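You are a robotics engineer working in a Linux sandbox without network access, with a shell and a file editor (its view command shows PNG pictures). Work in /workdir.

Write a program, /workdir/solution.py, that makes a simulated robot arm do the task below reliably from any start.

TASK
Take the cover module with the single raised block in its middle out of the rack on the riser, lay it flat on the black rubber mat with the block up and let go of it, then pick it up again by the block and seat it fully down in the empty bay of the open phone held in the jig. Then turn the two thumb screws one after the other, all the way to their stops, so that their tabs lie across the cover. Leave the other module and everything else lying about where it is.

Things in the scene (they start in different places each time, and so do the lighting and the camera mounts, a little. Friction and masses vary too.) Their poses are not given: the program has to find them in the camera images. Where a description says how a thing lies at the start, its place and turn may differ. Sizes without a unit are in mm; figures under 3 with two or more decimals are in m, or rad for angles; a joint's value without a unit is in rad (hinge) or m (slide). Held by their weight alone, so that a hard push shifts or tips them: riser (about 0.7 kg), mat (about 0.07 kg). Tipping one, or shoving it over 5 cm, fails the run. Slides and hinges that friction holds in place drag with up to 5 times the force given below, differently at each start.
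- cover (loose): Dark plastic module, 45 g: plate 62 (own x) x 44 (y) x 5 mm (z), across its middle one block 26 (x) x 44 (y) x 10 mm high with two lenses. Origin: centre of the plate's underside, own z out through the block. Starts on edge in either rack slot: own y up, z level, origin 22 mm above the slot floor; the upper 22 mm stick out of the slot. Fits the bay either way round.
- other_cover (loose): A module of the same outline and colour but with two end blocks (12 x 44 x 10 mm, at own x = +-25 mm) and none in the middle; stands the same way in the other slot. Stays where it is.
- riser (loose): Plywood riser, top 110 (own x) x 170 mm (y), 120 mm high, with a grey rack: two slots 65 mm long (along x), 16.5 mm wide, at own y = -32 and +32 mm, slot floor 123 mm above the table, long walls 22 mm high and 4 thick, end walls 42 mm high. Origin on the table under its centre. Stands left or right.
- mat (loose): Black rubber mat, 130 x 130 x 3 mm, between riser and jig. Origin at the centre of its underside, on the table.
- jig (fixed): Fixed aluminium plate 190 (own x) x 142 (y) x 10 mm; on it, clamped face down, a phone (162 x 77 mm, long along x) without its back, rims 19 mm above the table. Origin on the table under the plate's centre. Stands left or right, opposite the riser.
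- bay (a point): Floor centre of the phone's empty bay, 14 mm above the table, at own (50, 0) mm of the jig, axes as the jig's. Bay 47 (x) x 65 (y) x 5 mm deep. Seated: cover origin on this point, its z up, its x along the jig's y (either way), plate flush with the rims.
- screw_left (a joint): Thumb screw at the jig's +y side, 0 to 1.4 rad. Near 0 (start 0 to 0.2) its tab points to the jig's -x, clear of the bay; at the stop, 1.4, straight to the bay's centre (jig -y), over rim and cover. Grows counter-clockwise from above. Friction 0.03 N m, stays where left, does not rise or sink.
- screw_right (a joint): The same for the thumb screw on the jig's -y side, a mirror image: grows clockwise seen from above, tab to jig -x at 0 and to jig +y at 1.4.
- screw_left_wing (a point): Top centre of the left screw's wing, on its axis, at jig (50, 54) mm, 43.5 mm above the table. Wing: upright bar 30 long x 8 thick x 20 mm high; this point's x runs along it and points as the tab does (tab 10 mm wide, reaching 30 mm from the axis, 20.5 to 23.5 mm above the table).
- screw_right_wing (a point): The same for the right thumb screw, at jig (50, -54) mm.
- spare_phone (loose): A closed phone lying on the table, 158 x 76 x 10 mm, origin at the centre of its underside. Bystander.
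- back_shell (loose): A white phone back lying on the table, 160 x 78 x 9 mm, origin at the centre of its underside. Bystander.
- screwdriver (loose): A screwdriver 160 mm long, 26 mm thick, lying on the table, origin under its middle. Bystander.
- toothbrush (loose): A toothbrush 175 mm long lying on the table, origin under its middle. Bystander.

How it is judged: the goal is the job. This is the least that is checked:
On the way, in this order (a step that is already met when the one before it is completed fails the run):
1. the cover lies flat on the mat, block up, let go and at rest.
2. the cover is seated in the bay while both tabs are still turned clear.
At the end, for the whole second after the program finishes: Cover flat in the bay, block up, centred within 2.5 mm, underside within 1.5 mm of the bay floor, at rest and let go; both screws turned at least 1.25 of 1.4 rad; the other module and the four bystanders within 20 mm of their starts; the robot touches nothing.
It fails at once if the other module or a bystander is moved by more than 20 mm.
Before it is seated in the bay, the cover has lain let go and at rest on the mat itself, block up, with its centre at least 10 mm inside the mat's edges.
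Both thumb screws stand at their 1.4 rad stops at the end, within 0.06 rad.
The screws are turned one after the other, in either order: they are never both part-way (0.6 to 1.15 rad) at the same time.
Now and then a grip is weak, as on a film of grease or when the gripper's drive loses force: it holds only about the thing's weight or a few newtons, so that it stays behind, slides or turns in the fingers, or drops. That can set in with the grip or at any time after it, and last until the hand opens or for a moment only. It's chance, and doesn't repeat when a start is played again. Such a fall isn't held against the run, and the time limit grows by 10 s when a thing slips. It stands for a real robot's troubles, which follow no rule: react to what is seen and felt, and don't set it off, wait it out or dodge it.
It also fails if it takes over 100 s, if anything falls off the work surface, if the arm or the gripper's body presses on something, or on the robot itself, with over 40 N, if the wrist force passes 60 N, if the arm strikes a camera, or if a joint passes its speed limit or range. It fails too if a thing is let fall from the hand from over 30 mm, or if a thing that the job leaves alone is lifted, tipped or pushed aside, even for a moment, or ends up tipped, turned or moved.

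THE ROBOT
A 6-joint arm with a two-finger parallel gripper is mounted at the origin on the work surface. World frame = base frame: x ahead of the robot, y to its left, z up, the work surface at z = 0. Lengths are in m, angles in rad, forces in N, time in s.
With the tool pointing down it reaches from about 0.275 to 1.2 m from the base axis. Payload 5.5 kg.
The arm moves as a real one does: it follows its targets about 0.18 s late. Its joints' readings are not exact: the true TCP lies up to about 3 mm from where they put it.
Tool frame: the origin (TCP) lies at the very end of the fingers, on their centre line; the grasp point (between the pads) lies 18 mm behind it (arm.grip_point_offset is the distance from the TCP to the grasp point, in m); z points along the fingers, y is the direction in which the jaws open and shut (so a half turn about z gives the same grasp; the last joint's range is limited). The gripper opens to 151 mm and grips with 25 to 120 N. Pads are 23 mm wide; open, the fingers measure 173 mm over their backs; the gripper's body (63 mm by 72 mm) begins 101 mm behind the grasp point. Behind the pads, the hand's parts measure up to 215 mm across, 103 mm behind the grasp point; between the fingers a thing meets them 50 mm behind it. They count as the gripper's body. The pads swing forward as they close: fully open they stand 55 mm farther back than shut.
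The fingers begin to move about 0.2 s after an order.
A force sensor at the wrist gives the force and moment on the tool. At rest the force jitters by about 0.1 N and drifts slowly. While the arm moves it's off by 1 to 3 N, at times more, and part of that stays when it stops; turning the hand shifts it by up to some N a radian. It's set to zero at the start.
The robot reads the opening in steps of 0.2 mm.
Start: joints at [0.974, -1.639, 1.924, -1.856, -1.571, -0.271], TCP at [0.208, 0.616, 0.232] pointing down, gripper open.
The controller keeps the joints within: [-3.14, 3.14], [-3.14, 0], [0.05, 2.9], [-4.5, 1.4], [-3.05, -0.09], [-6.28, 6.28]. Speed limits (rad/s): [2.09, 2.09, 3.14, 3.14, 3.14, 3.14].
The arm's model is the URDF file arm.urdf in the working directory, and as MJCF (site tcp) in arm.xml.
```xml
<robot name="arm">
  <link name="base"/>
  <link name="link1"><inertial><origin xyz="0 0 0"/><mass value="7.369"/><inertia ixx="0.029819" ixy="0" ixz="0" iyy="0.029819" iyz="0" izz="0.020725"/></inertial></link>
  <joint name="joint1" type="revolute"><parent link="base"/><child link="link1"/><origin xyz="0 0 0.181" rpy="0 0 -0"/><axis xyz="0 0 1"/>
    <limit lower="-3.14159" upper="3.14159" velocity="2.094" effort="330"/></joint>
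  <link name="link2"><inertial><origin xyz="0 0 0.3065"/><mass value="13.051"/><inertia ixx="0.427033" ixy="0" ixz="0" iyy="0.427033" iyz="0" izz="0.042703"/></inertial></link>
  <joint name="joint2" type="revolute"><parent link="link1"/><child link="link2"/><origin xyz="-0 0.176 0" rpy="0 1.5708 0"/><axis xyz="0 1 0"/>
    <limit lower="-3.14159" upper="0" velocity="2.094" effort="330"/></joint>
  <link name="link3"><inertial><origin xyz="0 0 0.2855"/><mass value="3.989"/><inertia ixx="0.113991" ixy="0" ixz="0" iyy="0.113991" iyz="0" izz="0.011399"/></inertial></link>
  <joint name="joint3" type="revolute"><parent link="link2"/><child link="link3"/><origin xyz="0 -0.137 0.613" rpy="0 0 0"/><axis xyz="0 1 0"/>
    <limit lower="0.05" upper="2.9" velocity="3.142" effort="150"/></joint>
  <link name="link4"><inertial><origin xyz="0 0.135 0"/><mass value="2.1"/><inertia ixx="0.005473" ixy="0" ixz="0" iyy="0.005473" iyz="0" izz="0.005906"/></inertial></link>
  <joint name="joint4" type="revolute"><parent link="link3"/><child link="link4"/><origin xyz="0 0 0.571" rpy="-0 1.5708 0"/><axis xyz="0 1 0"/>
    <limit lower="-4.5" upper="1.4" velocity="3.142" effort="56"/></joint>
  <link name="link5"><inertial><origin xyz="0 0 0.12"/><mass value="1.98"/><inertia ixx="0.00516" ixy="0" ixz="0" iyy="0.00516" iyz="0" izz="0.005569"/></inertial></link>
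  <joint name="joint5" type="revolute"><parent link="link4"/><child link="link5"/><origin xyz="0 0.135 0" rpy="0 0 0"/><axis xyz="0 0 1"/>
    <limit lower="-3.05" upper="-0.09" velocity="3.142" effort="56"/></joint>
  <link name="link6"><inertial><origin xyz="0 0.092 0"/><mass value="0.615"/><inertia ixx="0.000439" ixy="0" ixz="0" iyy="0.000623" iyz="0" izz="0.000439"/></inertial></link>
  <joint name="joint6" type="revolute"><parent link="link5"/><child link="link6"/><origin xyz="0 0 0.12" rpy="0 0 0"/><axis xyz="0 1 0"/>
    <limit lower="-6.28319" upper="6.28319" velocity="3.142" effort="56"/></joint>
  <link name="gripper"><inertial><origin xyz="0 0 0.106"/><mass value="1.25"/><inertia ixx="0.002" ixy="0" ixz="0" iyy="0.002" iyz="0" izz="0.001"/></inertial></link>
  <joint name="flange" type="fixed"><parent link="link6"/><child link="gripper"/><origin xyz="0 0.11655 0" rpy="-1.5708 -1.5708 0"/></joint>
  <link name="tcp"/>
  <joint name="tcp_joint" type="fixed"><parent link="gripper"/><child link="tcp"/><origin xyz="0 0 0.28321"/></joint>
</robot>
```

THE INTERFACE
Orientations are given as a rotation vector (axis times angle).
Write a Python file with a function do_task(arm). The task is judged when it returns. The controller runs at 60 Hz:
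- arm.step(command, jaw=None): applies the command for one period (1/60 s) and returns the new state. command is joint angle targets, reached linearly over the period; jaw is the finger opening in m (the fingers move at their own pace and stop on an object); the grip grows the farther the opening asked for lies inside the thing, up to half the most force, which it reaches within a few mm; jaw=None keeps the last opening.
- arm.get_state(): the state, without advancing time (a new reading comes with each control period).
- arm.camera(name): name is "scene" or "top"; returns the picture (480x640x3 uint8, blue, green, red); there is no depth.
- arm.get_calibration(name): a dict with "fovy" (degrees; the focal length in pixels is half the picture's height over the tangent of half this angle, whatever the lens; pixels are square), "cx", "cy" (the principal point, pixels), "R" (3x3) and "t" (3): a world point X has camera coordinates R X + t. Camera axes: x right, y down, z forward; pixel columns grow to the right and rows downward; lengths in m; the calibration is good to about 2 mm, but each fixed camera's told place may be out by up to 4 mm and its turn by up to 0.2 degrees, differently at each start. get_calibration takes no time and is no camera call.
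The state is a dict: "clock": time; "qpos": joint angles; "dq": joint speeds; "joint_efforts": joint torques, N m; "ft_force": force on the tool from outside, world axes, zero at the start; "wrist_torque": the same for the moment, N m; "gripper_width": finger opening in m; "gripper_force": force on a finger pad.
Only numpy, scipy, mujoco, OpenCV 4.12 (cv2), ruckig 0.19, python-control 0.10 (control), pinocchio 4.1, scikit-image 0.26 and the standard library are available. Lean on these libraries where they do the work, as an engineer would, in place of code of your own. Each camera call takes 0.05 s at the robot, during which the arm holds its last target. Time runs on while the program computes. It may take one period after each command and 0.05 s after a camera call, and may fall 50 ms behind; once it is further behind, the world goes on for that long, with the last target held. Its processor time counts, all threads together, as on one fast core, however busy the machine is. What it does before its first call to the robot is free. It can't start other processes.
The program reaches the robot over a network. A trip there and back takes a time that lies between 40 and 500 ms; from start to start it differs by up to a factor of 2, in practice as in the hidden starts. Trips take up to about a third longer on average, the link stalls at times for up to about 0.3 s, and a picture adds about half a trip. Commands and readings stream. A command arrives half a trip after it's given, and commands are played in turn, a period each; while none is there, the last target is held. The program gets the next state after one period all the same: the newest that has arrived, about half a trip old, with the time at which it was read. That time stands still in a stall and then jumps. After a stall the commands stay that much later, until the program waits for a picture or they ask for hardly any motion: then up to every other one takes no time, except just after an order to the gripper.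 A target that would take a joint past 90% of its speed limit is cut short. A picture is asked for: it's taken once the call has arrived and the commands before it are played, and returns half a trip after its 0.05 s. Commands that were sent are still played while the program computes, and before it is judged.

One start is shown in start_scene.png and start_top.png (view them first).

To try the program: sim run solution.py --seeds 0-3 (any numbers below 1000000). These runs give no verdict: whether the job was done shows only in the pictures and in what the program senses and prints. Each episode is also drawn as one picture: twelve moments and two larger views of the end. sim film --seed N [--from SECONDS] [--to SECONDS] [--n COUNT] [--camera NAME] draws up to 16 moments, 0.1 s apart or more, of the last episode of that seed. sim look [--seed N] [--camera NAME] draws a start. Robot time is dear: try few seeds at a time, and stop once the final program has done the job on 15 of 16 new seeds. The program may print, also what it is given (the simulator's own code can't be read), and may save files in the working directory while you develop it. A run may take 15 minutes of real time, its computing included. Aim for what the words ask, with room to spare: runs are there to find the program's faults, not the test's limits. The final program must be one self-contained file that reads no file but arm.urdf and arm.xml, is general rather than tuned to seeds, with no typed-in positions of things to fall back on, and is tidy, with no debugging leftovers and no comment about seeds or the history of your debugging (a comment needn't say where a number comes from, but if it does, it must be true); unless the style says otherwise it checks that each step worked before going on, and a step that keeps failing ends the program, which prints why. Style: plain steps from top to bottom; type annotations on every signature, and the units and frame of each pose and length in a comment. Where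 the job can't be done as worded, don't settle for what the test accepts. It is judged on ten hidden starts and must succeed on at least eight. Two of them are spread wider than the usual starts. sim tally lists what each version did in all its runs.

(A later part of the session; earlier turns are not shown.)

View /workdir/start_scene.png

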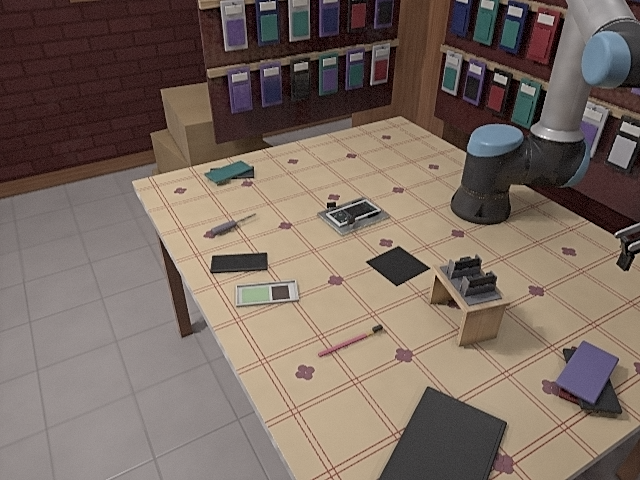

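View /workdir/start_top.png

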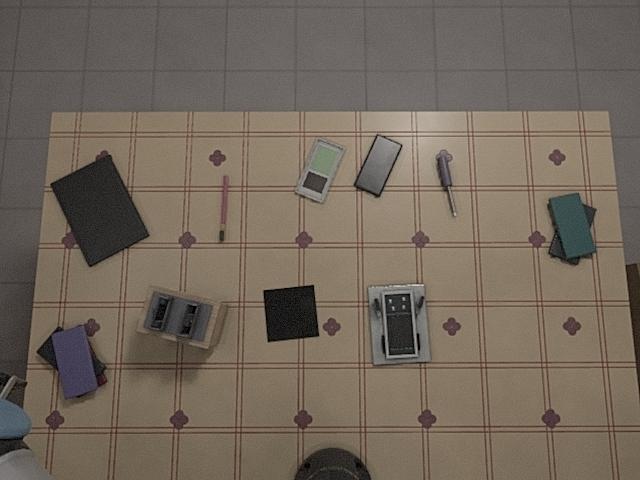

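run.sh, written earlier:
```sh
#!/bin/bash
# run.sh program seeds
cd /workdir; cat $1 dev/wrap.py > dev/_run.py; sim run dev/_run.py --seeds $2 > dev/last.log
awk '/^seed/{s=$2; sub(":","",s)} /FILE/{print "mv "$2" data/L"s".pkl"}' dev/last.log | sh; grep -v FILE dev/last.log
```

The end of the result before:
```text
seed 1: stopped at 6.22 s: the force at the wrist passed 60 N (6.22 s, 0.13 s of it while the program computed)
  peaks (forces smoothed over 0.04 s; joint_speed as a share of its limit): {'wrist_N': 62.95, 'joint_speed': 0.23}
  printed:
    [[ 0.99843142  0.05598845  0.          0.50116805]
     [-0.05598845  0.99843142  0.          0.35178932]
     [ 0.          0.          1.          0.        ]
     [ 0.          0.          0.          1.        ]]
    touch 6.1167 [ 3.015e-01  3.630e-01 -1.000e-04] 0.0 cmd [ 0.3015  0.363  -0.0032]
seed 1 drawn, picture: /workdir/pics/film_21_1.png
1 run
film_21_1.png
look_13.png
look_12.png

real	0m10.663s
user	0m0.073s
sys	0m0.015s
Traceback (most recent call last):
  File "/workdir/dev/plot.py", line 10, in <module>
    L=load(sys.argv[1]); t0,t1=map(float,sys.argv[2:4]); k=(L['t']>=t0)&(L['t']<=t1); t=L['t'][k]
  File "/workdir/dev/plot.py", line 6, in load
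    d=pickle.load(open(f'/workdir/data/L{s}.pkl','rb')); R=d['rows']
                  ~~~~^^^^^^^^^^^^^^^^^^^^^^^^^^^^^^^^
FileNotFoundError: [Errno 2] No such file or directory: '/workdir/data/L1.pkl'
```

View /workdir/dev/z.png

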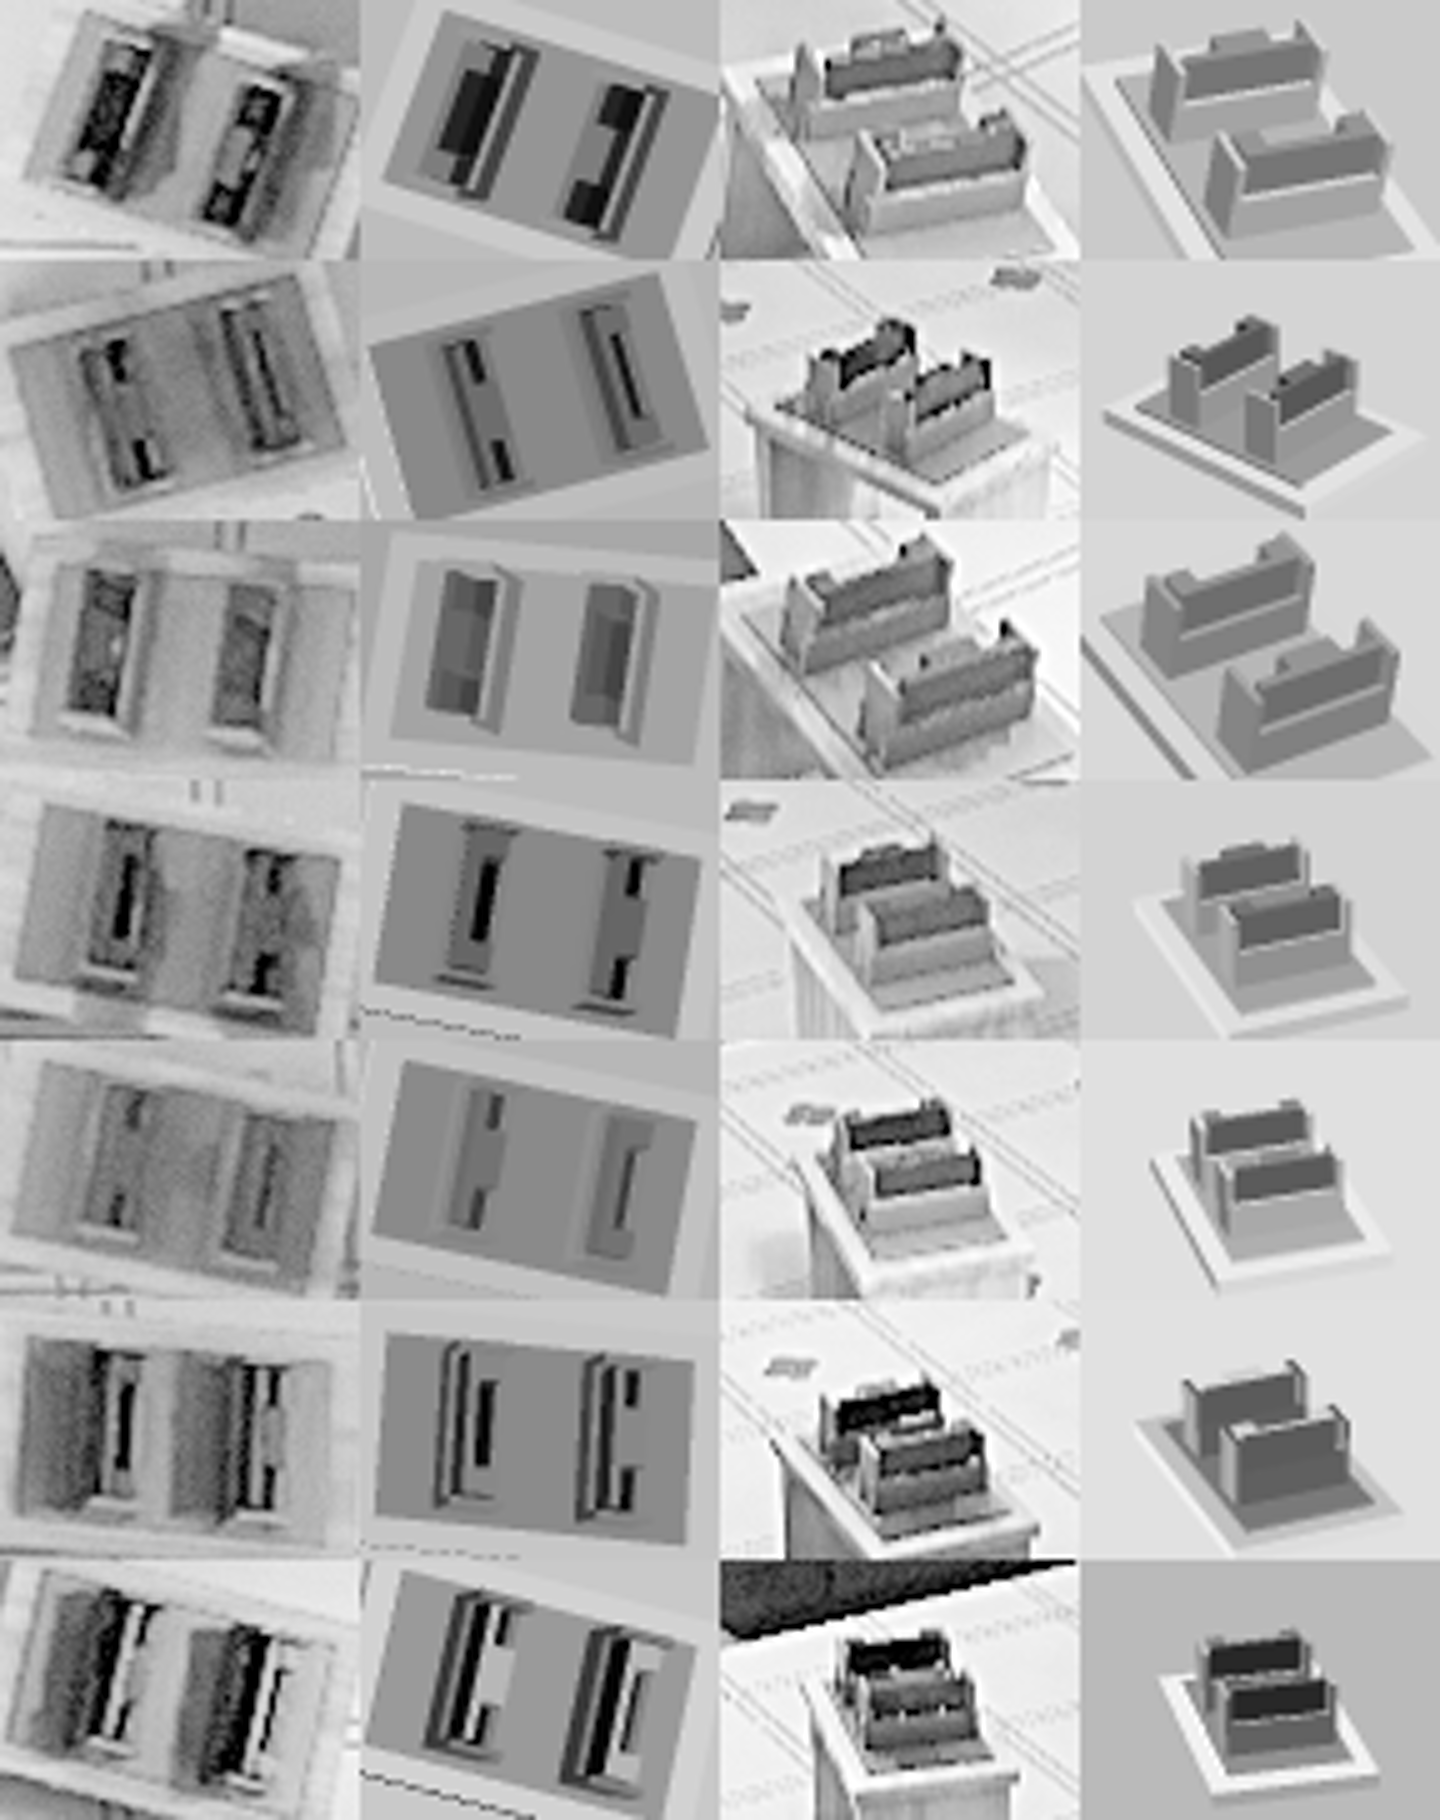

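```bash
cd /workdir; cat > dev/wrap.py <<'E'

import pickle as _pk
class _Log:
    def __init__(s,arm):
        s.a=arm; s.grip_point_offset=arm.grip_point_offset
        cal={n:arm.get_calibration(n) for n in('top','scene')}
        f=f'data/log_{int(abs(cal["top"]["t"][0])*1e8)}.pkl'; print('FILE',f)
        s.f=open(f,'wb',buffering=0); s.put('cal',cal)
    def put(s,*x): s.f.write(_pk.dumps(x))
    def step(s,c,jaw=None):
        st=s.a.step(c,jaw=jaw); s.put('rows',(np.array(c),jaw,st)); return st
    def get_state(s): return s.a.get_state()
    def get_calibration(s,n): return s.a.get_calibration(n)
    def camera(s,n):
        im=s.a.camera(n); s.put('pics',(s.a.get_state()['clock'],n,im)); return im
_inner=do_task
def do_task(arm):
    _inner(_Log(arm))
E
python - <<'E'
s=open('dev/plot.py').read()
s=s.replace("def load(s):\n    d=pickle.load(open(f'/workdir/data/L{s}.pkl','rb'))","""def raw(s):
    f=open(f'/workdir/data/L{s}.pkl','rb'); d=dict(rows=[],pics=[],cal=[])
    while True:
        try: k,v=pickle.load(f)
        except Exception: break
        d[k].append(v)
    d['cal']=d['cal'][0]; return d
def load(s):
    d=raw(s)""")
open('dev/plot.py','w').write(s)
s=open('dev/e1.py').read()
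s=s.replace("((0.0,.01),(0.015,.005),(0.026,0.01),(0.04,0.015),(0.062,0.01),(0.08,0.01))","((0.0,.003),(0.015,.002),(0.026,0.003),(0.04,0.004),(0.062,0.005))").replace("z=.008","z=.004").replace("shift(z=.003)@p","shift(z=.001)@p")
s=s.replace("0.05,0,0.022","0.05,0,0.018").replace("-Z,.01,3","-Z,.003,3").replace("(0.003 if d is not None else 0)","(0.006 if d[0]>.5 else 0.014)").replace("sg*d,0.012","sg*d,0.004")
open('dev/e1.py','w').write(s)
E
cat dev/p0_head.py dev/p1_vision.py dev/p2_robot0.py dev/e1.py > dev/_e.py; time dev/run.sh dev/_e.py 1;python dev/plot.py 1 4.2 22
```

View /workdir/dev/z.png

```text
seed 1: stopped at 18.71 s: the force at the wrist passed 60 N (18.71 s, 0.16 s of it while the program computed)
  peaks (forces smoothed over 0.04 s; joint_speed as a share of its limit): {'wrist_N': 61.39, 'joint_speed': 0.24}
  printed:
    [[ 0.99843142  0.05598845  0.          0.50116805]
     [-0.05598845  0.99843142  0.          0.35178932]
     [ 0.          0.          1.          0.        ]
     [ 0.          0.          0.          1.        ]]
    touch 6.6583 [0.3015 0.363  0.    ] 0.0 cmd [ 0.3015  0.363  -0.0009]
    touch 9.6 [ 0.3015  0.363  -0.0004] 0.015052 cmd [ 0.3015  0.363  -0.001 ]
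    touch 12.4167 [ 0.3015  0.363  -0.0011] 0.026076000000000002 cmd [ 0.3015  0.363  -0.002 ]
    touch 15.2667 [ 0.3015  0.363  -0.0026] 0.040068 cmd [ 0.3015  0.363  -0.0038]
    touch 18.4917 [ 0.3016  0.363  -0.0064] 0.062116 cmd [ 0.3015  0.363  -0.0081]
seed 1 drawn, picture: /workdir/pics/film_22_1.png
1 run

real	0m22.711s
user	0m0.062s
sys	0m0.009s
```

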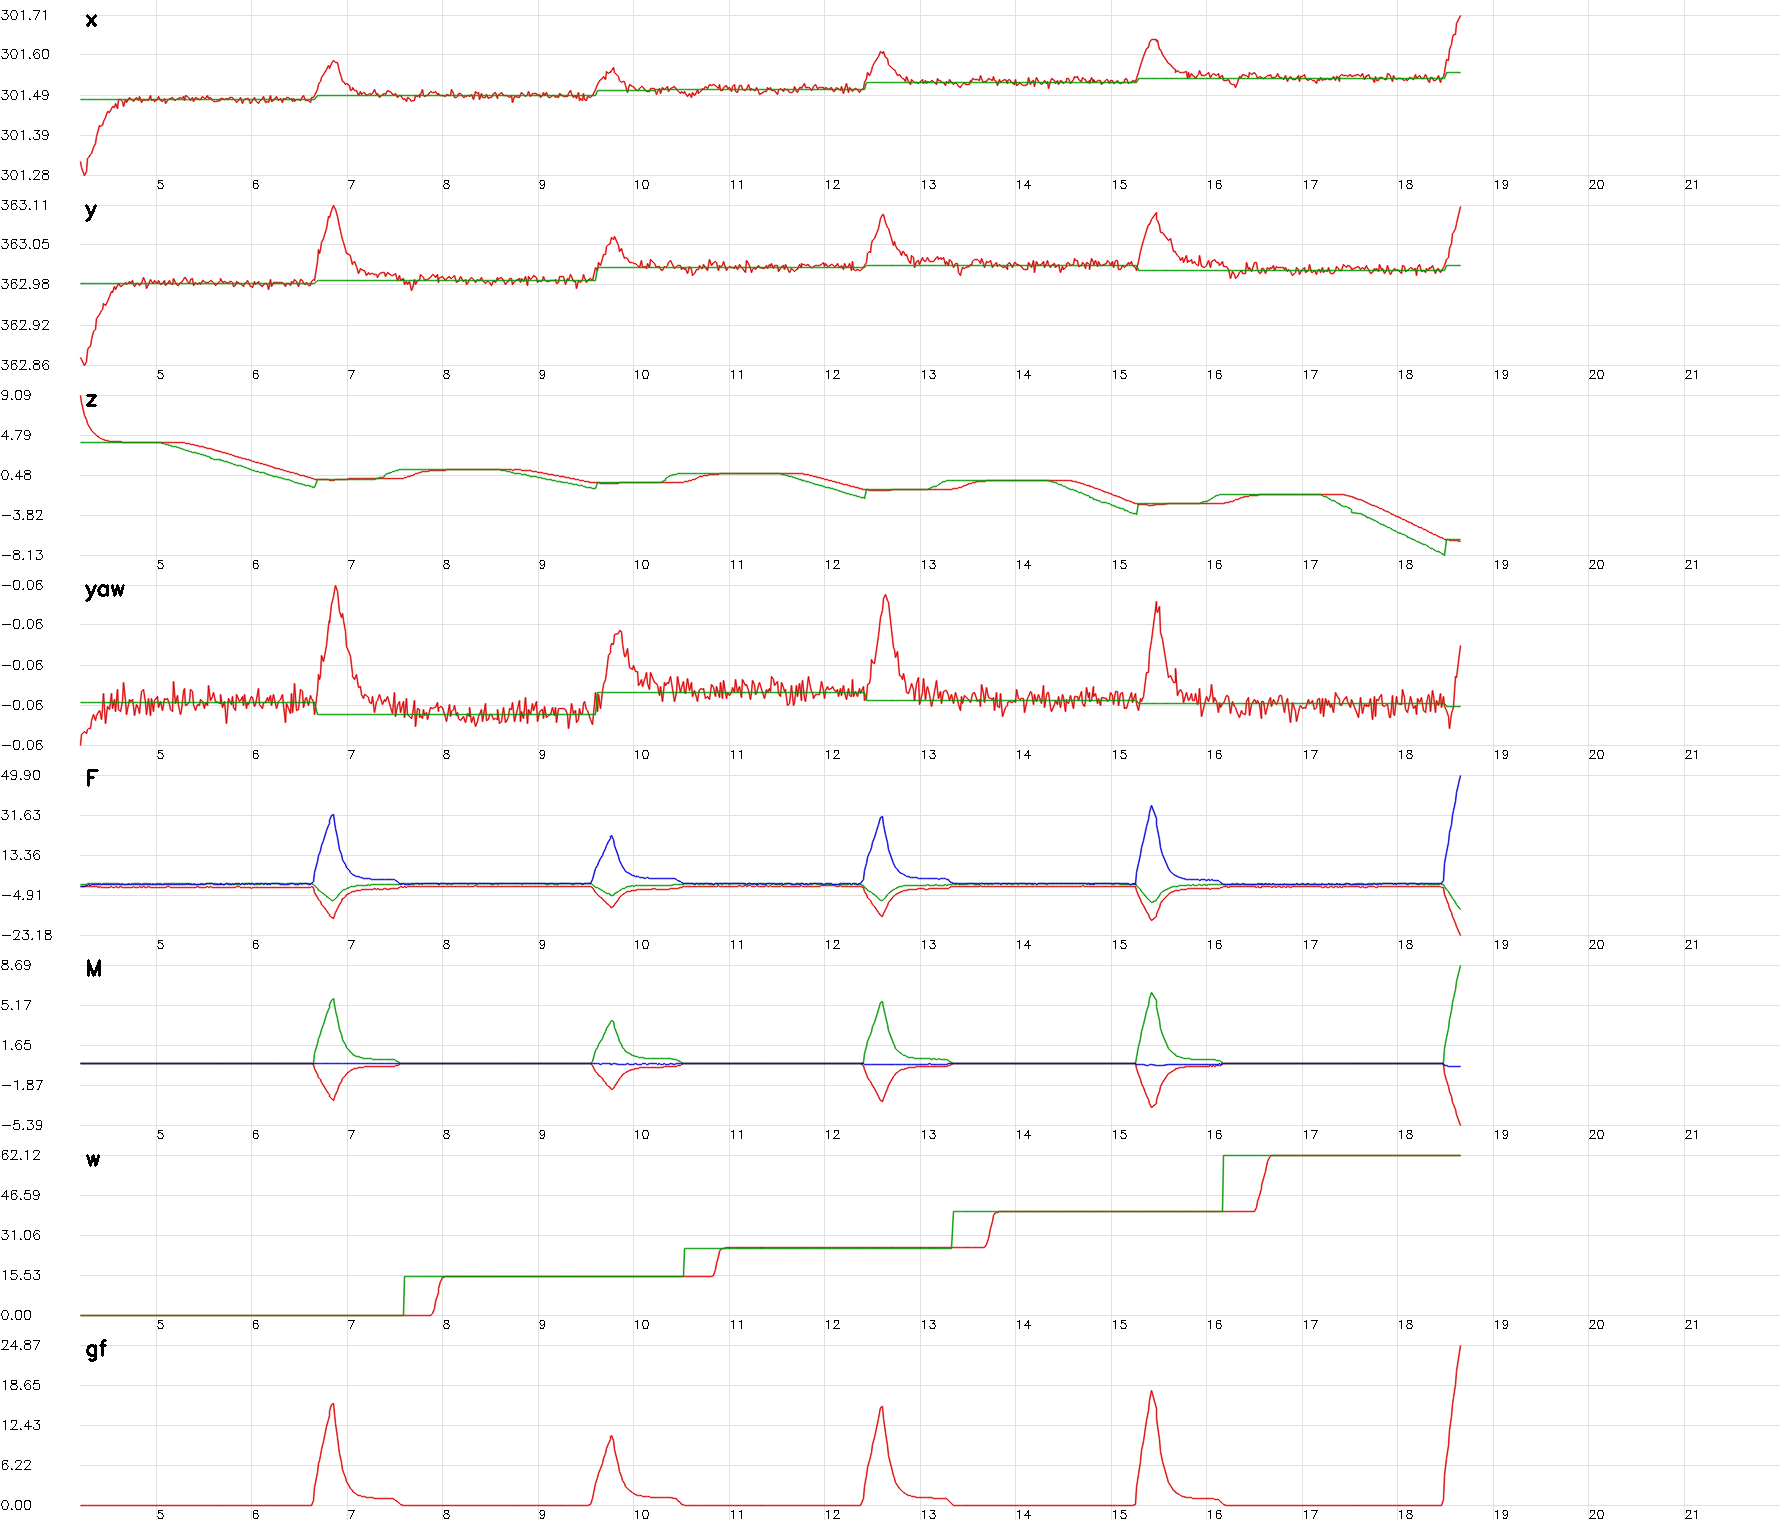

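```bash
cd /workdir; sed -i 's/^import numpy as np$/import numpy as np\nimport ruckig/' dev/p0_head.py
cat > dev/p2_robot.py <<'E'

# ---------------------------------------------------------------- moving and feeling

PERIOD = 1 / 60                                              # s
JOINT_SPEEDS = np.array([2.09, 2.09, 3.14, 3.14, 3.14, 3.14])  # rad/s
FINGER_LINK = 0.080                                          # m, radius of the arc on which the pads swing


def pad_setback(opening: float) -> float:
    """How far the fingertips stand behind the TCP at an opening, both in m."""
    return FINGER_LINK - float(np.sqrt(FINGER_LINK ** 2 - opening ** 2 / 4))


class Robot:
    """The arm and its hand, commanded by TCP poses."""

    def __init__(self, arm: Any) -> None:
        self.arm = arm
        self.model = mujoco.MjModel.from_xml_path("arm.xml")
        self.data = mujoco.MjData(self.model)
        self.state = arm.get_state()
        self.joints = np.array(self.state["qpos"])  # last commanded joint angles
        self.target = self.forward(self.joints)     # last commanded TCP pose
        self.jaw = self.state["gripper_width"]      # last commanded opening, m
        self.home = self.target                     # TCP pose from which the arm hides nothing from the cameras

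    def forward(self, joints: Array) -> Array:
        """TCP pose at the given joint angles."""
        self.data.qpos[:] = joints
        mujoco.mj_kinematics(self.model, self.data)
        pose = shift(*self.data.site("tcp").xpos)
        pose[:3, :3] = self.data.site("tcp").xmat.reshape(3, 3)
        return pose

    def inverse(self, pose: Array, joints: Array) -> Array:
        """Joint angles for a TCP pose, found from nearby joint angles."""
        jacobian = np.zeros((6, 6))
        for _ in range(30):
            error = difference(pose, self.forward(joints))
            if np.abs(error).max() < 1e-6:
                if np.all(np.abs(joints - self.model.jnt_range.mean(1)) < np.ptp(self.model.jnt_range, axis=1) / 2):
                    return joints
                break
            mujoco.mj_comPos(self.model, self.data)
            mujoco.mj_jacSite(self.model, self.data, jacobian[:3], jacobian[3:], self.model.site("tcp").id)
            joints = joints + np.linalg.solve(jacobian, error)
        raise StepFailed(f"the arm cannot reach {pose[:3, 3].round(3)}")

    def tcp(self) -> Array:
        """The newest measured TCP pose."""
        return self.forward(self.state["qpos"])

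    def tick(self, pose: Array | None = None) -> None:
        """Command a TCP pose, or hold the last one, for one period."""
        if pose is not None:
            self.joints, self.target = self.inverse(pose, self.joints), pose
        self.state = self.arm.step(self.joints, jaw=self.jaw)

    def wait(self, done: Callable[[], bool], limit: float) -> bool:
        """Hold still until a condition is met or `limit` s have passed; says whether it was met."""
        for _ in range(round(limit / PERIOD)):
            if done():
                return True
            self.tick()
        return done()

    def settle(self) -> None:
        """Wait for the arm to catch up with its target."""
        self.wait(lambda: np.abs(difference(self.target, self.tcp()) / ([3e-4] * 3 + [3e-3] * 3)).max() < 1, 1.5)

    def resting_force(self) -> Array:
        """The wrist force (N, world axes) once the arm has come to rest, averaged over a few readings."""
        self.settle()
        readings = []
        for _ in range(5):
            self.tick()
            readings.append(self.state["ft_force"])
        return np.mean(readings, axis=0)

    def follow(self, path: Callable[[float], Array]) -> None:
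        """Run along TCP poses path(0) to path(1) as briskly as the joints and a held thing allow."""
        poses = [path(s) for s in np.linspace(0, 1, 13)]
        joints = [self.joints]
        for pose in poses[1:]:
            joints.append(self.inverse(pose, joints[-1]))
        length = np.linalg.norm(np.diff([pose[:3, 3] for pose in poses], axis=0), axis=1).sum() + 1e-4
        sweep = (12 * np.abs(np.diff(joints, axis=0)) / JOINT_SPEEDS).max() + 1e-4  # s at the speed limits
        wanted, profile = ruckig.InputParameter(1), ruckig.Trajectory(1)
        wanted.current_position, wanted.target_position = [0.0], [1.0]
        wanted.max_velocity = [min(0.7 / length, 0.7 / sweep)]
        wanted.max_acceleration = [min(1.8 / length, 2.2 / sweep)]
        wanted.max_jerk = [10 * wanted.max_acceleration[0]]
        ruckig.Ruckig(1).calculate(wanted, profile)
        for time in np.arange(PERIOD, profile.duration + PERIOD, PERIOD):
            self.tick(path(profile.at_time(min(time, profile.duration))[0][0]))

    def move(self, *goals: Array) -> None:
        """Go to each TCP pose in turn, in straight lines."""
        for goal in goals:
            start, step = self.target, difference(goal, self.target)
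            self.follow(lambda s: shift(*(start[:3, 3] + s * step[:3])) @ turn(step[3:], s) @ shift(*-start[:3, 3]) @ start)

    def feel(self, direction: Array, distance: float, lead: float = 0.0007) -> Array | None:
        """Creep along a world direction until something resists; the TCP pose there, or None after `distance` m.

        The arm is stiff and the link slow, so the target is never more than `lead` m ahead of the last
        measured pose. That bounds the force, also when the link stalls.
        """
        rest, start, travel = self.resting_force(), self.target, 0.0
        for _ in range(round((2 + distance / lead) / PERIOD)):
            now = self.tcp()
            gone = (now[:3, 3] - start[:3, 3]) @ direction
            if (rest - self.state["ft_force"]) @ direction > 2.0:
                self.tick(shift(*(direction * (gone - 0.0007))) @ start)
                return shift(*(direction * gone)) @ start
            if gone > distance:
                break
            travel = max(travel, min(travel + lead / 0.28 * PERIOD, gone + lead))
            self.tick(shift(*(direction * travel)) @ start)
        return None

    def open_to(self, opening: float) -> None:
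        """Bring the fingers to an opening (m)."""
        self.jaw = opening
        if not self.wait(lambda: abs(self.state["gripper_width"] - opening) < 0.001, 2.0):
            raise StepFailed(f"the fingers do not reach an opening of {opening * 1000:.0f} mm")

    def grip(self, width: float) -> None:
        """Close the fingers on a thing `width` m wide and check that it is between them."""
        self.settle()
        while self.jaw > width - 0.004:
            self.jaw -= 0.05 * PERIOD
            self.tick()
        self.wait(lambda: self.state["gripper_force"] > 20 and self.state["gripper_width"] < width + 0.001, 0.9)
        self.wait(lambda: False, 0.1)
        self.check_hold(width)

    def check_hold(self, width: float) -> None:
        """Check that a thing `width` m wide is between the fingers."""
        if abs(self.state["gripper_width"] - width) > 0.002:
            raise StepFailed(f"the fingers stand {self.state['gripper_width'] * 1000:.1f} mm apart "
                             f"where the cover should keep them at {width * 1000:.0f} mm")

    def nearer(self, pose: Array) -> Array:
        """Of a TCP pose and its half-turned twin, the one the wrist has less far to turn to."""
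        return pose if pose[:3, 1] @ self.target[:3, 1] >= 0 else pose @ turn(Z, np.pi)

    def look(self, frames: int) -> list[View]:
        """The top and the scene camera's views, each averaged over some frames."""
        return [make_view([self.arm.camera(name) for _ in range(frames)], self.arm.get_calibration(name))
                for name in ("top", "scene")]

E
cat >> dev/p0_head.py <<'E'

def difference(goal: Array, pose: Array) -> Array:
    """Move (m) and rotation vector (rad) from a pose to a goal, in world axes."""
    return np.r_[goal[:3, 3] - pose[:3, 3], Rotation.from_matrix(goal[:3, :3] @ pose[:3, :3].T).as_rotvec()]

E
cat > dev/e2.py <<'E'
inv=np.linalg.inv
def grasp(tip, along, across, width):
    pose=shift(*(np.array(tip)/1000+along*pad_setback(width))); pose[:3,:3]=np.c_[np.cross(across,along),across,along]; return pose
ON_EDGE=shift(y=0.0075,z=0.022)@turn(X,np.pi/2)   # own z along -y
PINCH=grasp((0,7,7.5),-Y,Z,.015)
LEAN=grasp((0,-5,15),-(Y+Z)/2**.5,X,.026)
ENDS=grasp((0,0,3),-Z,Y,.044)
BLOCK=grasp((0,0,5),-Z,X,.026)
def up(h,p): return shift(z=h)@p
def do_task(arm):
    r=Robot(arm)
    def say(*a): print(f"{r.state['clock']:.1f}",*a,f"w={r.state['gripper_width']*1000:.1f} gf={r.state['gripper_force']:.1f}")
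    top,sc=r.look(2)
    pl=top.plan(0.003); mat,sm=search_plan([(pl[...,0].copy(),[(-65,65,-65,65,-1)])],0.19,np.pi/2)
    pl=top.plan(0.018); jig,sj=search_plan([(pl[...,0].copy(),[(-81,81,-38.5,38.5,.3),(-75,73.5,-32.5,32.5,-1)]),(pl[...,1].copy(),[(-95,95,-71,71,-1)])],0.22,np.pi)
    pl=top.plan(0.123);ps=sc.plan(0.123); rk=[(-42,42,-70,70,-1)]
    ris,sr=search_plan([(pl[...,1].copy(),rk),(ps[...,1].copy(),rk)],0.18,np.pi)
    sh=riser_shape(1,-1)
    jig=refine(top,jig,JIG_SHAPE); R=[refine(v,ris,sh) for v in(top,sc)]
    H=[(a,b) for a in(1,-1) for b in(-1,1)]
    res=[[fit(v,p,riser_shape(*h),window_round(v,p,sh[2:],2),3) for h in H] for v,p in zip((top,sc),R)]
    k=np.argmin(np.array([[c for p,c in x] for x in res]).sum(0)); slot,facing=H[k]; ris=res[0][k][0]
    r.tick(); say('seen',slot,facing)
    cover=ris@shift(0,.032*slot,.123)@turn(Z,0 if facing<0 else np.pi)@ON_EDGE
    g=r.nearer(cover@PINCH); r.jaw=0.036
    r.move(up(.05,g),g); f0=r.resting_force(); say('at rack')
    ax=g[:3,1]
    while r.jaw>0.011:
        r.jaw-=0.01*PERIOD; r.tick(); f=(r.state['ft_force']-f0)@ax
        if abs(f)>0.7:
            e=np.sign(f)*(r.state['gripper_width']-0.015)/2; say('side',e,ax,f); r.move(shift(*(e*ax))@g); break
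    hold=inv(cover)@g
    r.grip(.015); say('pinched',r.state['ft_force']-f0)
    r.move(up(.055,r.target)); 
    head=np.arctan2(mat[1,3],mat[0,3])
    spot=on_table(mat[0,3],mat[1,3],head+np.pi/2)@shift(z=.003)
    cover=spot@ON_EDGE; g=cover@hold
    r.move(up(.175,g),up(.003,g)); say('above mat'); c=r.feel(-Z,.007); say('stood',c[2,3]-g[2,3]); r.move(c); r.open_to(.036)
    r.move(up(.035,c))
    arm.camera('top');arm.camera('scene')
    g=r.nearer(cover@LEAN); r.jaw=.046
    r.move(g@shift(z=-.05),g); r.grip(.026); say('lean grip'); hold=inv(cover)@g
    r.move(up(.033,g)); a=r.target; way=-np.sign(r.joints[5])*np.pi
    r.follow(lambda s:a@turn(Z,way*s)); say('spun')
    flat=r.target@inv(hold); cover=on_table(mat[0,3],mat[1,3],yaw_of(flat))@shift(z=.003); g=cover@hold
    r.move(up(.004,g)); c=r.feel(-Z,.008); say('laid',c[2,3]-g[2,3]); r.move(c); r.open_to(.046)
    r.move(c@shift(z=-.03)); r.jaw=.07
    r.move(up(.22,r.nearer(cover@ENDS))); keep=r.target; r.move(r.nearer(r.home)); r.look(3); r.move(keep); say('looked')
    g=r.nearer(cover@ENDS); r.move(up(.03,g),g); r.grip(.044); say('squared'); r.open_to(.052); r.move(up(.018,g))
    g=r.nearer(cover@BLOCK); r.jaw=.040; r.move(up(.016,g),up(.002,g)); c=r.feel(-Z,.008); dz=c[2,3]-g[2,3]+pad_setback(.04)-pad_setback(.026); say('plate',dz)
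    r.move(up(dz+.001,g)); r.grip(.026); hold=inv(up(dz,cover))@r.target; say('block')
    bay=jig@shift(.05,0,.014+dz)
    flip=turn(Z,np.pi/2) if (cover[:3,0]@jig[:3,1])>0 else turn(Z,-np.pi/2)
    hold=flip@hold   # in a frame with the bay's axes
    corner=shift(-.022,.031,0)
    tilt=turn(Y,-.12)@turn(X,-.085)
    def at(x,y,z): return bay@shift(-.0235+x,.0325-y,z)@tilt@inv(corner)@hold
    r.move(up(.05,r.target),at(.007,.007,.045),at(.007,.007,.007)); say('over bay')
    c=r.feel(-Z,.0045); say('dip',c is None)
    c=r.feel(-bay[:3,0],.016,.001); p=(inv(bay)@c@inv(hold)@corner)[:3,3]; ex=p[0]+.0235-.0003; say('x',ex,p)
    c=r.feel(bay[:3,1],.016,.001); p=(inv(bay)@c@inv(hold)@corner)[:3,3]; ey=p[1]-.0325+.0002; say('y',ey,p)
    bay=bay@shift(ex,ey); g=bay@hold
    r.move(up(.0062,g)); c=r.feel(-Z,.009); say('seat',c[2,3]-g[2,3]); r.open_to(.036); r.move(up(.035,g))
    for side in(1,-1):
        w=lambda q:bay@shift(0,.054*side,.0135)@turn(Z,side*(q-1.4-np.pi/2))@turn(X,np.pi)
        tw=turn(Z,0 if r.nearer(w(.1))[:3,1]@w(.1)[:3,1]>0 else np.pi)
        r.jaw=.022; r.move(up(.028,w(.1)@tw),w(.1)@tw); r.open_to(.015); say('on wing')
        f0=r.resting_force(); m0=r.state['wrist_torque'][2]
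        q=.1
        while q<1.9:
            q+=(0.8 if q<1.2 else .2)*PERIOD; r.tick(w(q)@tw)
            if abs(r.state['wrist_torque'][2]-m0)>.3 or np.linalg.norm(r.state['ft_force']-f0)>22: break
        say('stop',q,r.state['wrist_torque'][2]-m0,r.state['ft_force']-f0)
        r.tick(w(q-.1)@tw); r.move(w(q-.25)@tw); r.open_to(.022); r.move(up(.028,r.target))
    r.move(up(.18,r.target),r.nearer(r.home)); r.look(2); say('end')
E
cat dev/p0_head.py dev/p1_vision.py dev/p2_robot.py dev/e2.py > dev/_e.py; time dev/run.sh dev/_e.py 1
```

```text
seed 1: stopped at 6.92 s: the program stopped with an error, or used up its computing time (6.92 s, 0.41 s of it while the program computed)
  peaks (forces smoothed over 0.04 s; joint_speed as a share of its limit): {'wrist_N': 7.11, 'joint_speed': 0.69}
  printed:
    Traceback (most recent call last):
      File "/workdir/dev/_run.py", line 489, in do_task
        _inner(_Log(arm))
        ~~~~~~^^^^^^^^^^^
      File "/workdir/dev/_run.py", line 429, in do_task
        r.grip(.015); say('pinched',r.state['ft_force']-f0)
        ~~~~~~^^^^^^
      File "/workdir/dev/_run.py", line 380, in grip
        self.check_hold(width)
        ~~~~~~~~~~~~~~~^^^^^^^
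      File "/workdir/dev/_run.py", line 385, in check_hold
        raise StepFailed(f"the fingers stand {self.state['gripper_width'] * 1000:.1f} mm apart "
    program.StepFailed: the fingers stand 11.7 mm apart where the cover should keep them at 15 mm
    1.3 seen 1 -1 w=150.7 gf=0.0
    4.3 at rack w=36.0 gf=0.0
    5.5 side 0.0060680000000000005 [ 2.59177822e-01 -9.65829621e-01  6.12323400e-17] 1.3171681013201553 w=27.1 gf=0.6
seed 1 drawn, picture: /workdir/pics/film_23_1.png
1 run

real	0m13.933s
user	0m0.059s
sys	0m0.033s
```

```bash
cd /workdir; python dev/plot.py 1 3.6 7
```

View /workdir/dev/z.png

View /workdir/pics/film_23_1.png

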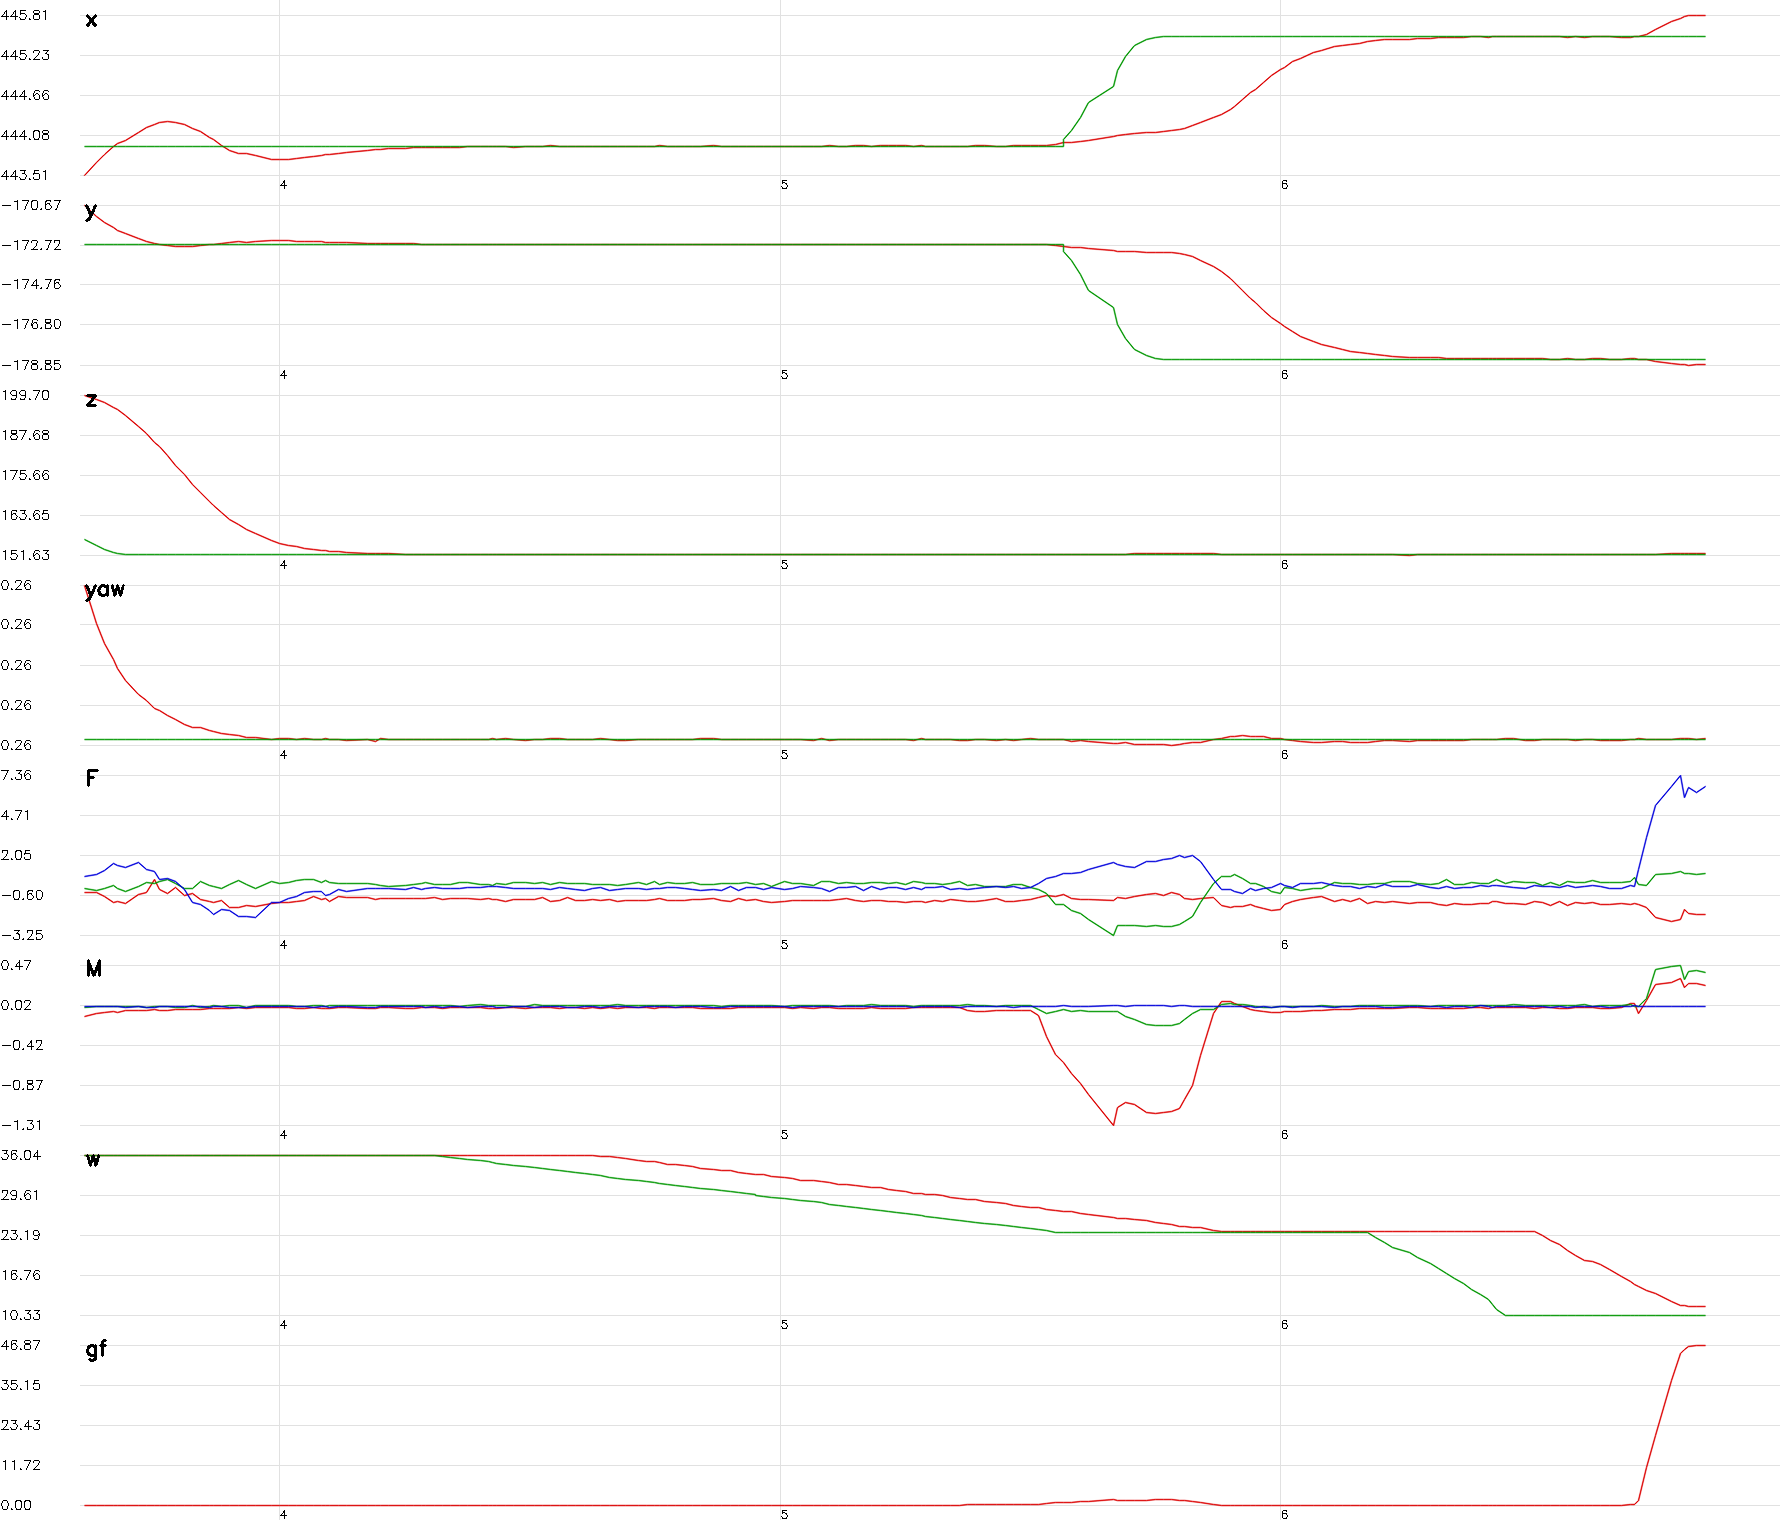

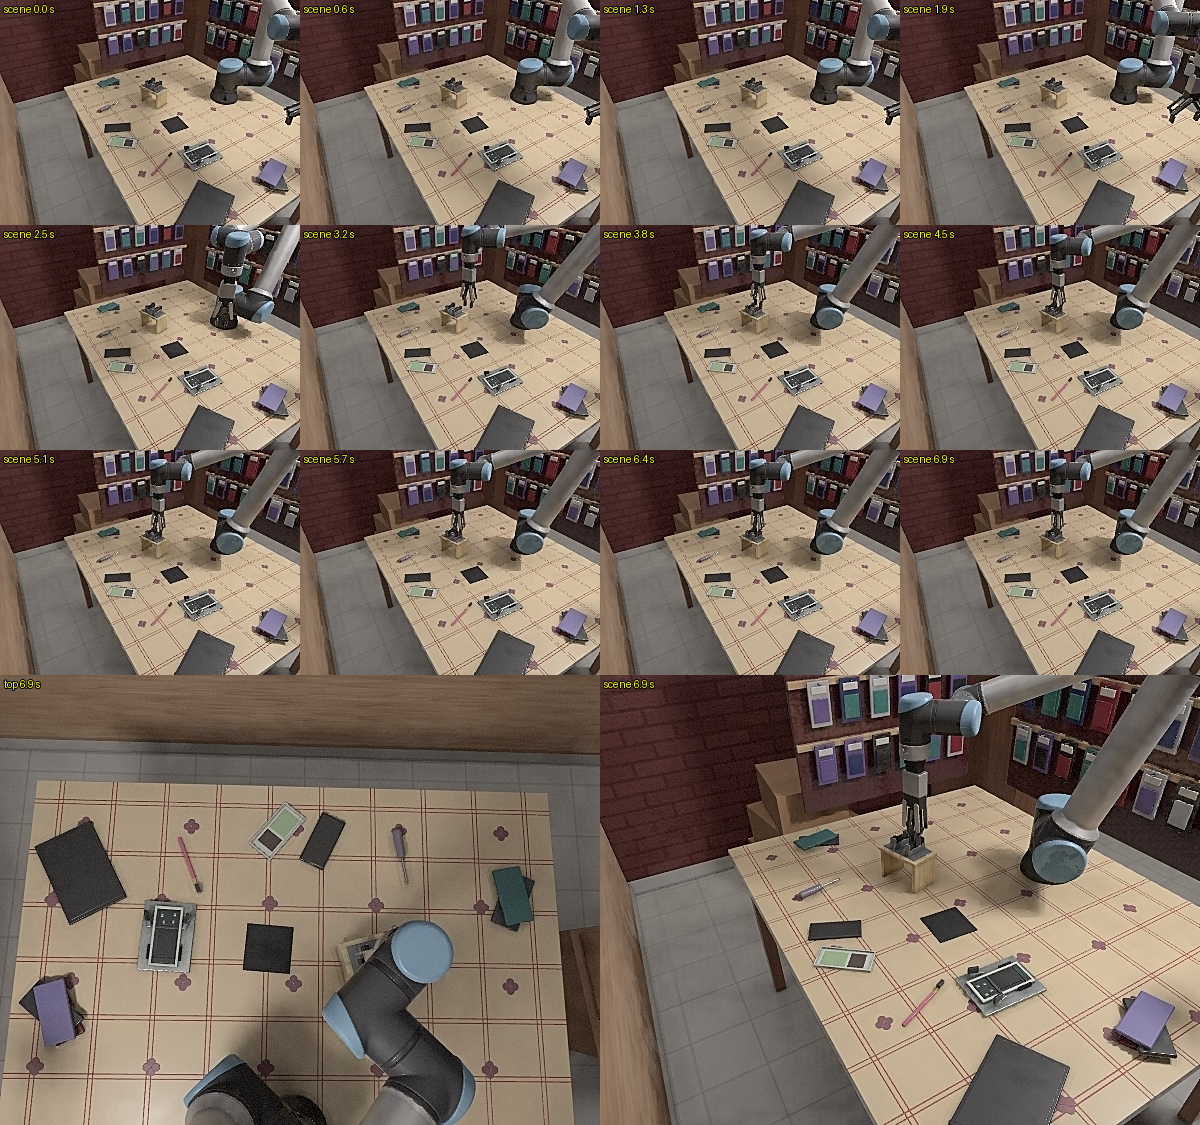

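```bash
cd /workdir; python - <<'E'
s=open('dev/p2_robot.py').read()
a=s.index("    def grip(self"); b=s.index("    def nearer")
s=s[:a]+'''    def centre_on(self, width: float) -> Array:
        """Close slowly until one pad meets a thing `width` m wide, then centre the hand on it; returns that move (m, world)."""
        self.settle()
        self.wait(lambda: False, 0.1)
        rest, pose = self.state["wrist_torque"], self.target
        while self.state["gripper_width"] > width + 0.001 and self.jaw > width - 0.003:
            push = (rest - self.state["wrist_torque"]) @ pose[:3, 0]  # N m; positive if the pads are pushed along the tool's y
            if self.state["gripper_force"] > 0.02 and abs(push) > 0.02:
                move = np.sign(push) * (self.state["gripper_width"] - width) / 2 * pose[:3, 1]
                self.move(shift(*move) @ pose)
                return move
            self.jaw -= 0.012 * PERIOD
            self.tick()
        return np.zeros(3)

    def grip(self, width: float) -> None:
        """Close the fingers on a thing `width` m wide and check that it is between them."""
        self.settle()
        while self.jaw > width - SQUEEZE:
            self.jaw = max(self.jaw - 0.05 * PERIOD, width - SQUEEZE)
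            self.tick()
        self.wait(lambda: self.state["gripper_force"] > 35, 0.7)
        self.check_hold(width)

    def check_hold(self, width: float) -> None:
        """Check that a thing `width` m wide is between the fingers."""
        gap = self.state["gripper_width"] + FINGER_FLEX * self.state["gripper_force"]
        if abs(gap - width) > 0.002:
            raise StepFailed(f"the pads stand {gap * 1000:.1f} mm apart where the cover should keep them at {width * 1000:.0f} mm")

'''+s[b:]
s=s.replace("\n\ndef pad_setback","FINGER_FLEX = 7e-5  # m by which the opening reads low per N on a pad\nSQUEEZE = 0.0045  # m by which a grip is ordered narrower than the thing\n\n\ndef pad_setback",1)
open('dev/p2_robot.py','w').write(s)
s=open('dev/e2.py').read()
a=s.index("    ax=g[:3,1]"); b=s.index("    hold=inv(cover)@g\n")
s=s[:a]+"    e1=r.centre_on(.015); say('centred',e1)\n"+s[b:]
s=s.replace("r.jaw=0.036\n","r.jaw=0.040\n")
s=s.replace("r.move(g@shift(z=-.05),g); r.grip(.026); say('lean grip'); hold=inv(cover)@g","r.move(g@shift(z=-.05),g); e2=r.centre_on(.026); e2=(e2@cover[:3,0])*rackx; say('centred',e2); r.grip(.026); say('lean grip'); hold=inv(cover)@g")
s=s.replace("    g=r.nearer(cover@PINCH);","    rackx=cover[:3,0]; g=r.nearer(cover@PINCH);")
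s=s.replace("r.jaw=.046","r.jaw=.050")
s=s.replace("bay=jig@shift(.05,0,.014+dz)","bay=shift(*(e1+e2))@jig@shift(.05,0,.014+dz)")
open('dev/e2.py','w').write(s)
E
cat dev/p0_head.py dev/p1_vision.py dev/p2_robot.py dev/e2.py > dev/_e.py; time dev/run.sh dev/_e.py 1
```

```text
seed 1: ran (73.23 s, 0.47 s of it while the program computed)
  peaks (forces smoothed over 0.04 s; joint_speed as a share of its limit): {'wrist_N': 31.71, 'joint_speed': 0.7}
  printed:
    1.3 seen 1 -1 w=150.7 gf=0.0
    4.3 at rack w=40.1 gf=0.0
    6.0 centred [ 1.68258242e-03 -6.27016590e-03  3.97520685e-19] w=25.4 gf=1.3
    7.0 pinched [-0.91903445  0.5723967   6.58359812] w=12.5 gf=37.2
    9.1 above mat w=11.9 gf=44.7
    11.2 stood 0.00029205605170958687 w=11.9 gf=45.2
    17.4 centred [0.00146999 0.00039447 0.        ] w=27.1 gf=0.2
    18.2 lean grip w=22.9 gf=35.9
    20.4 spun w=22.7 gf=38.4
    23.6 laid -0.0005003151397712166 w=22.7 gf=38.6
    30.2 looked w=70.0 gf=0.0
    32.8 squared w=42.4 gf=36.7
    37.3 plate -4.615314577909556e-05 w=40.1 gf=2.3
    38.5 block w=23.3 gf=40.9
    40.3 over bay w=24.2 gf=27.6
    43.2 dip True w=24.2 gf=27.6
    45.3 x 0.0013733616800437522 [-0.02182664  0.0255      0.00188796] w=24.2 gf=27.6
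    49.5 y 0.0036338484923321645 [-0.02112664  0.03593385  0.00188796] w=24.2 gf=27.6
    53.6 seat -0.00035316452951975746 w=24.2 gf=27.9
    55.7 on wing w=15.7 gf=0.0
    60.2 stop 1.803333333333347 -0.3111748673838916 [-0.86869835 -0.28335135  2.14586952] w=15.1 gf=9.3
    63.4 on wing w=15.3 gf=0.0
    67.8 stop 1.7933333333333468 0.30934623119029003 [ 0.85455921 -4.62168636  0.46862337] w=15.1 gf=9.0
    71.0 end w=22.0 gf=0.0
seed 1 drawn, picture: /workdir/pics/film_24_1.png
1 run

real	1m31.364s
user	0m0.059s
sys	0m0.022s
```

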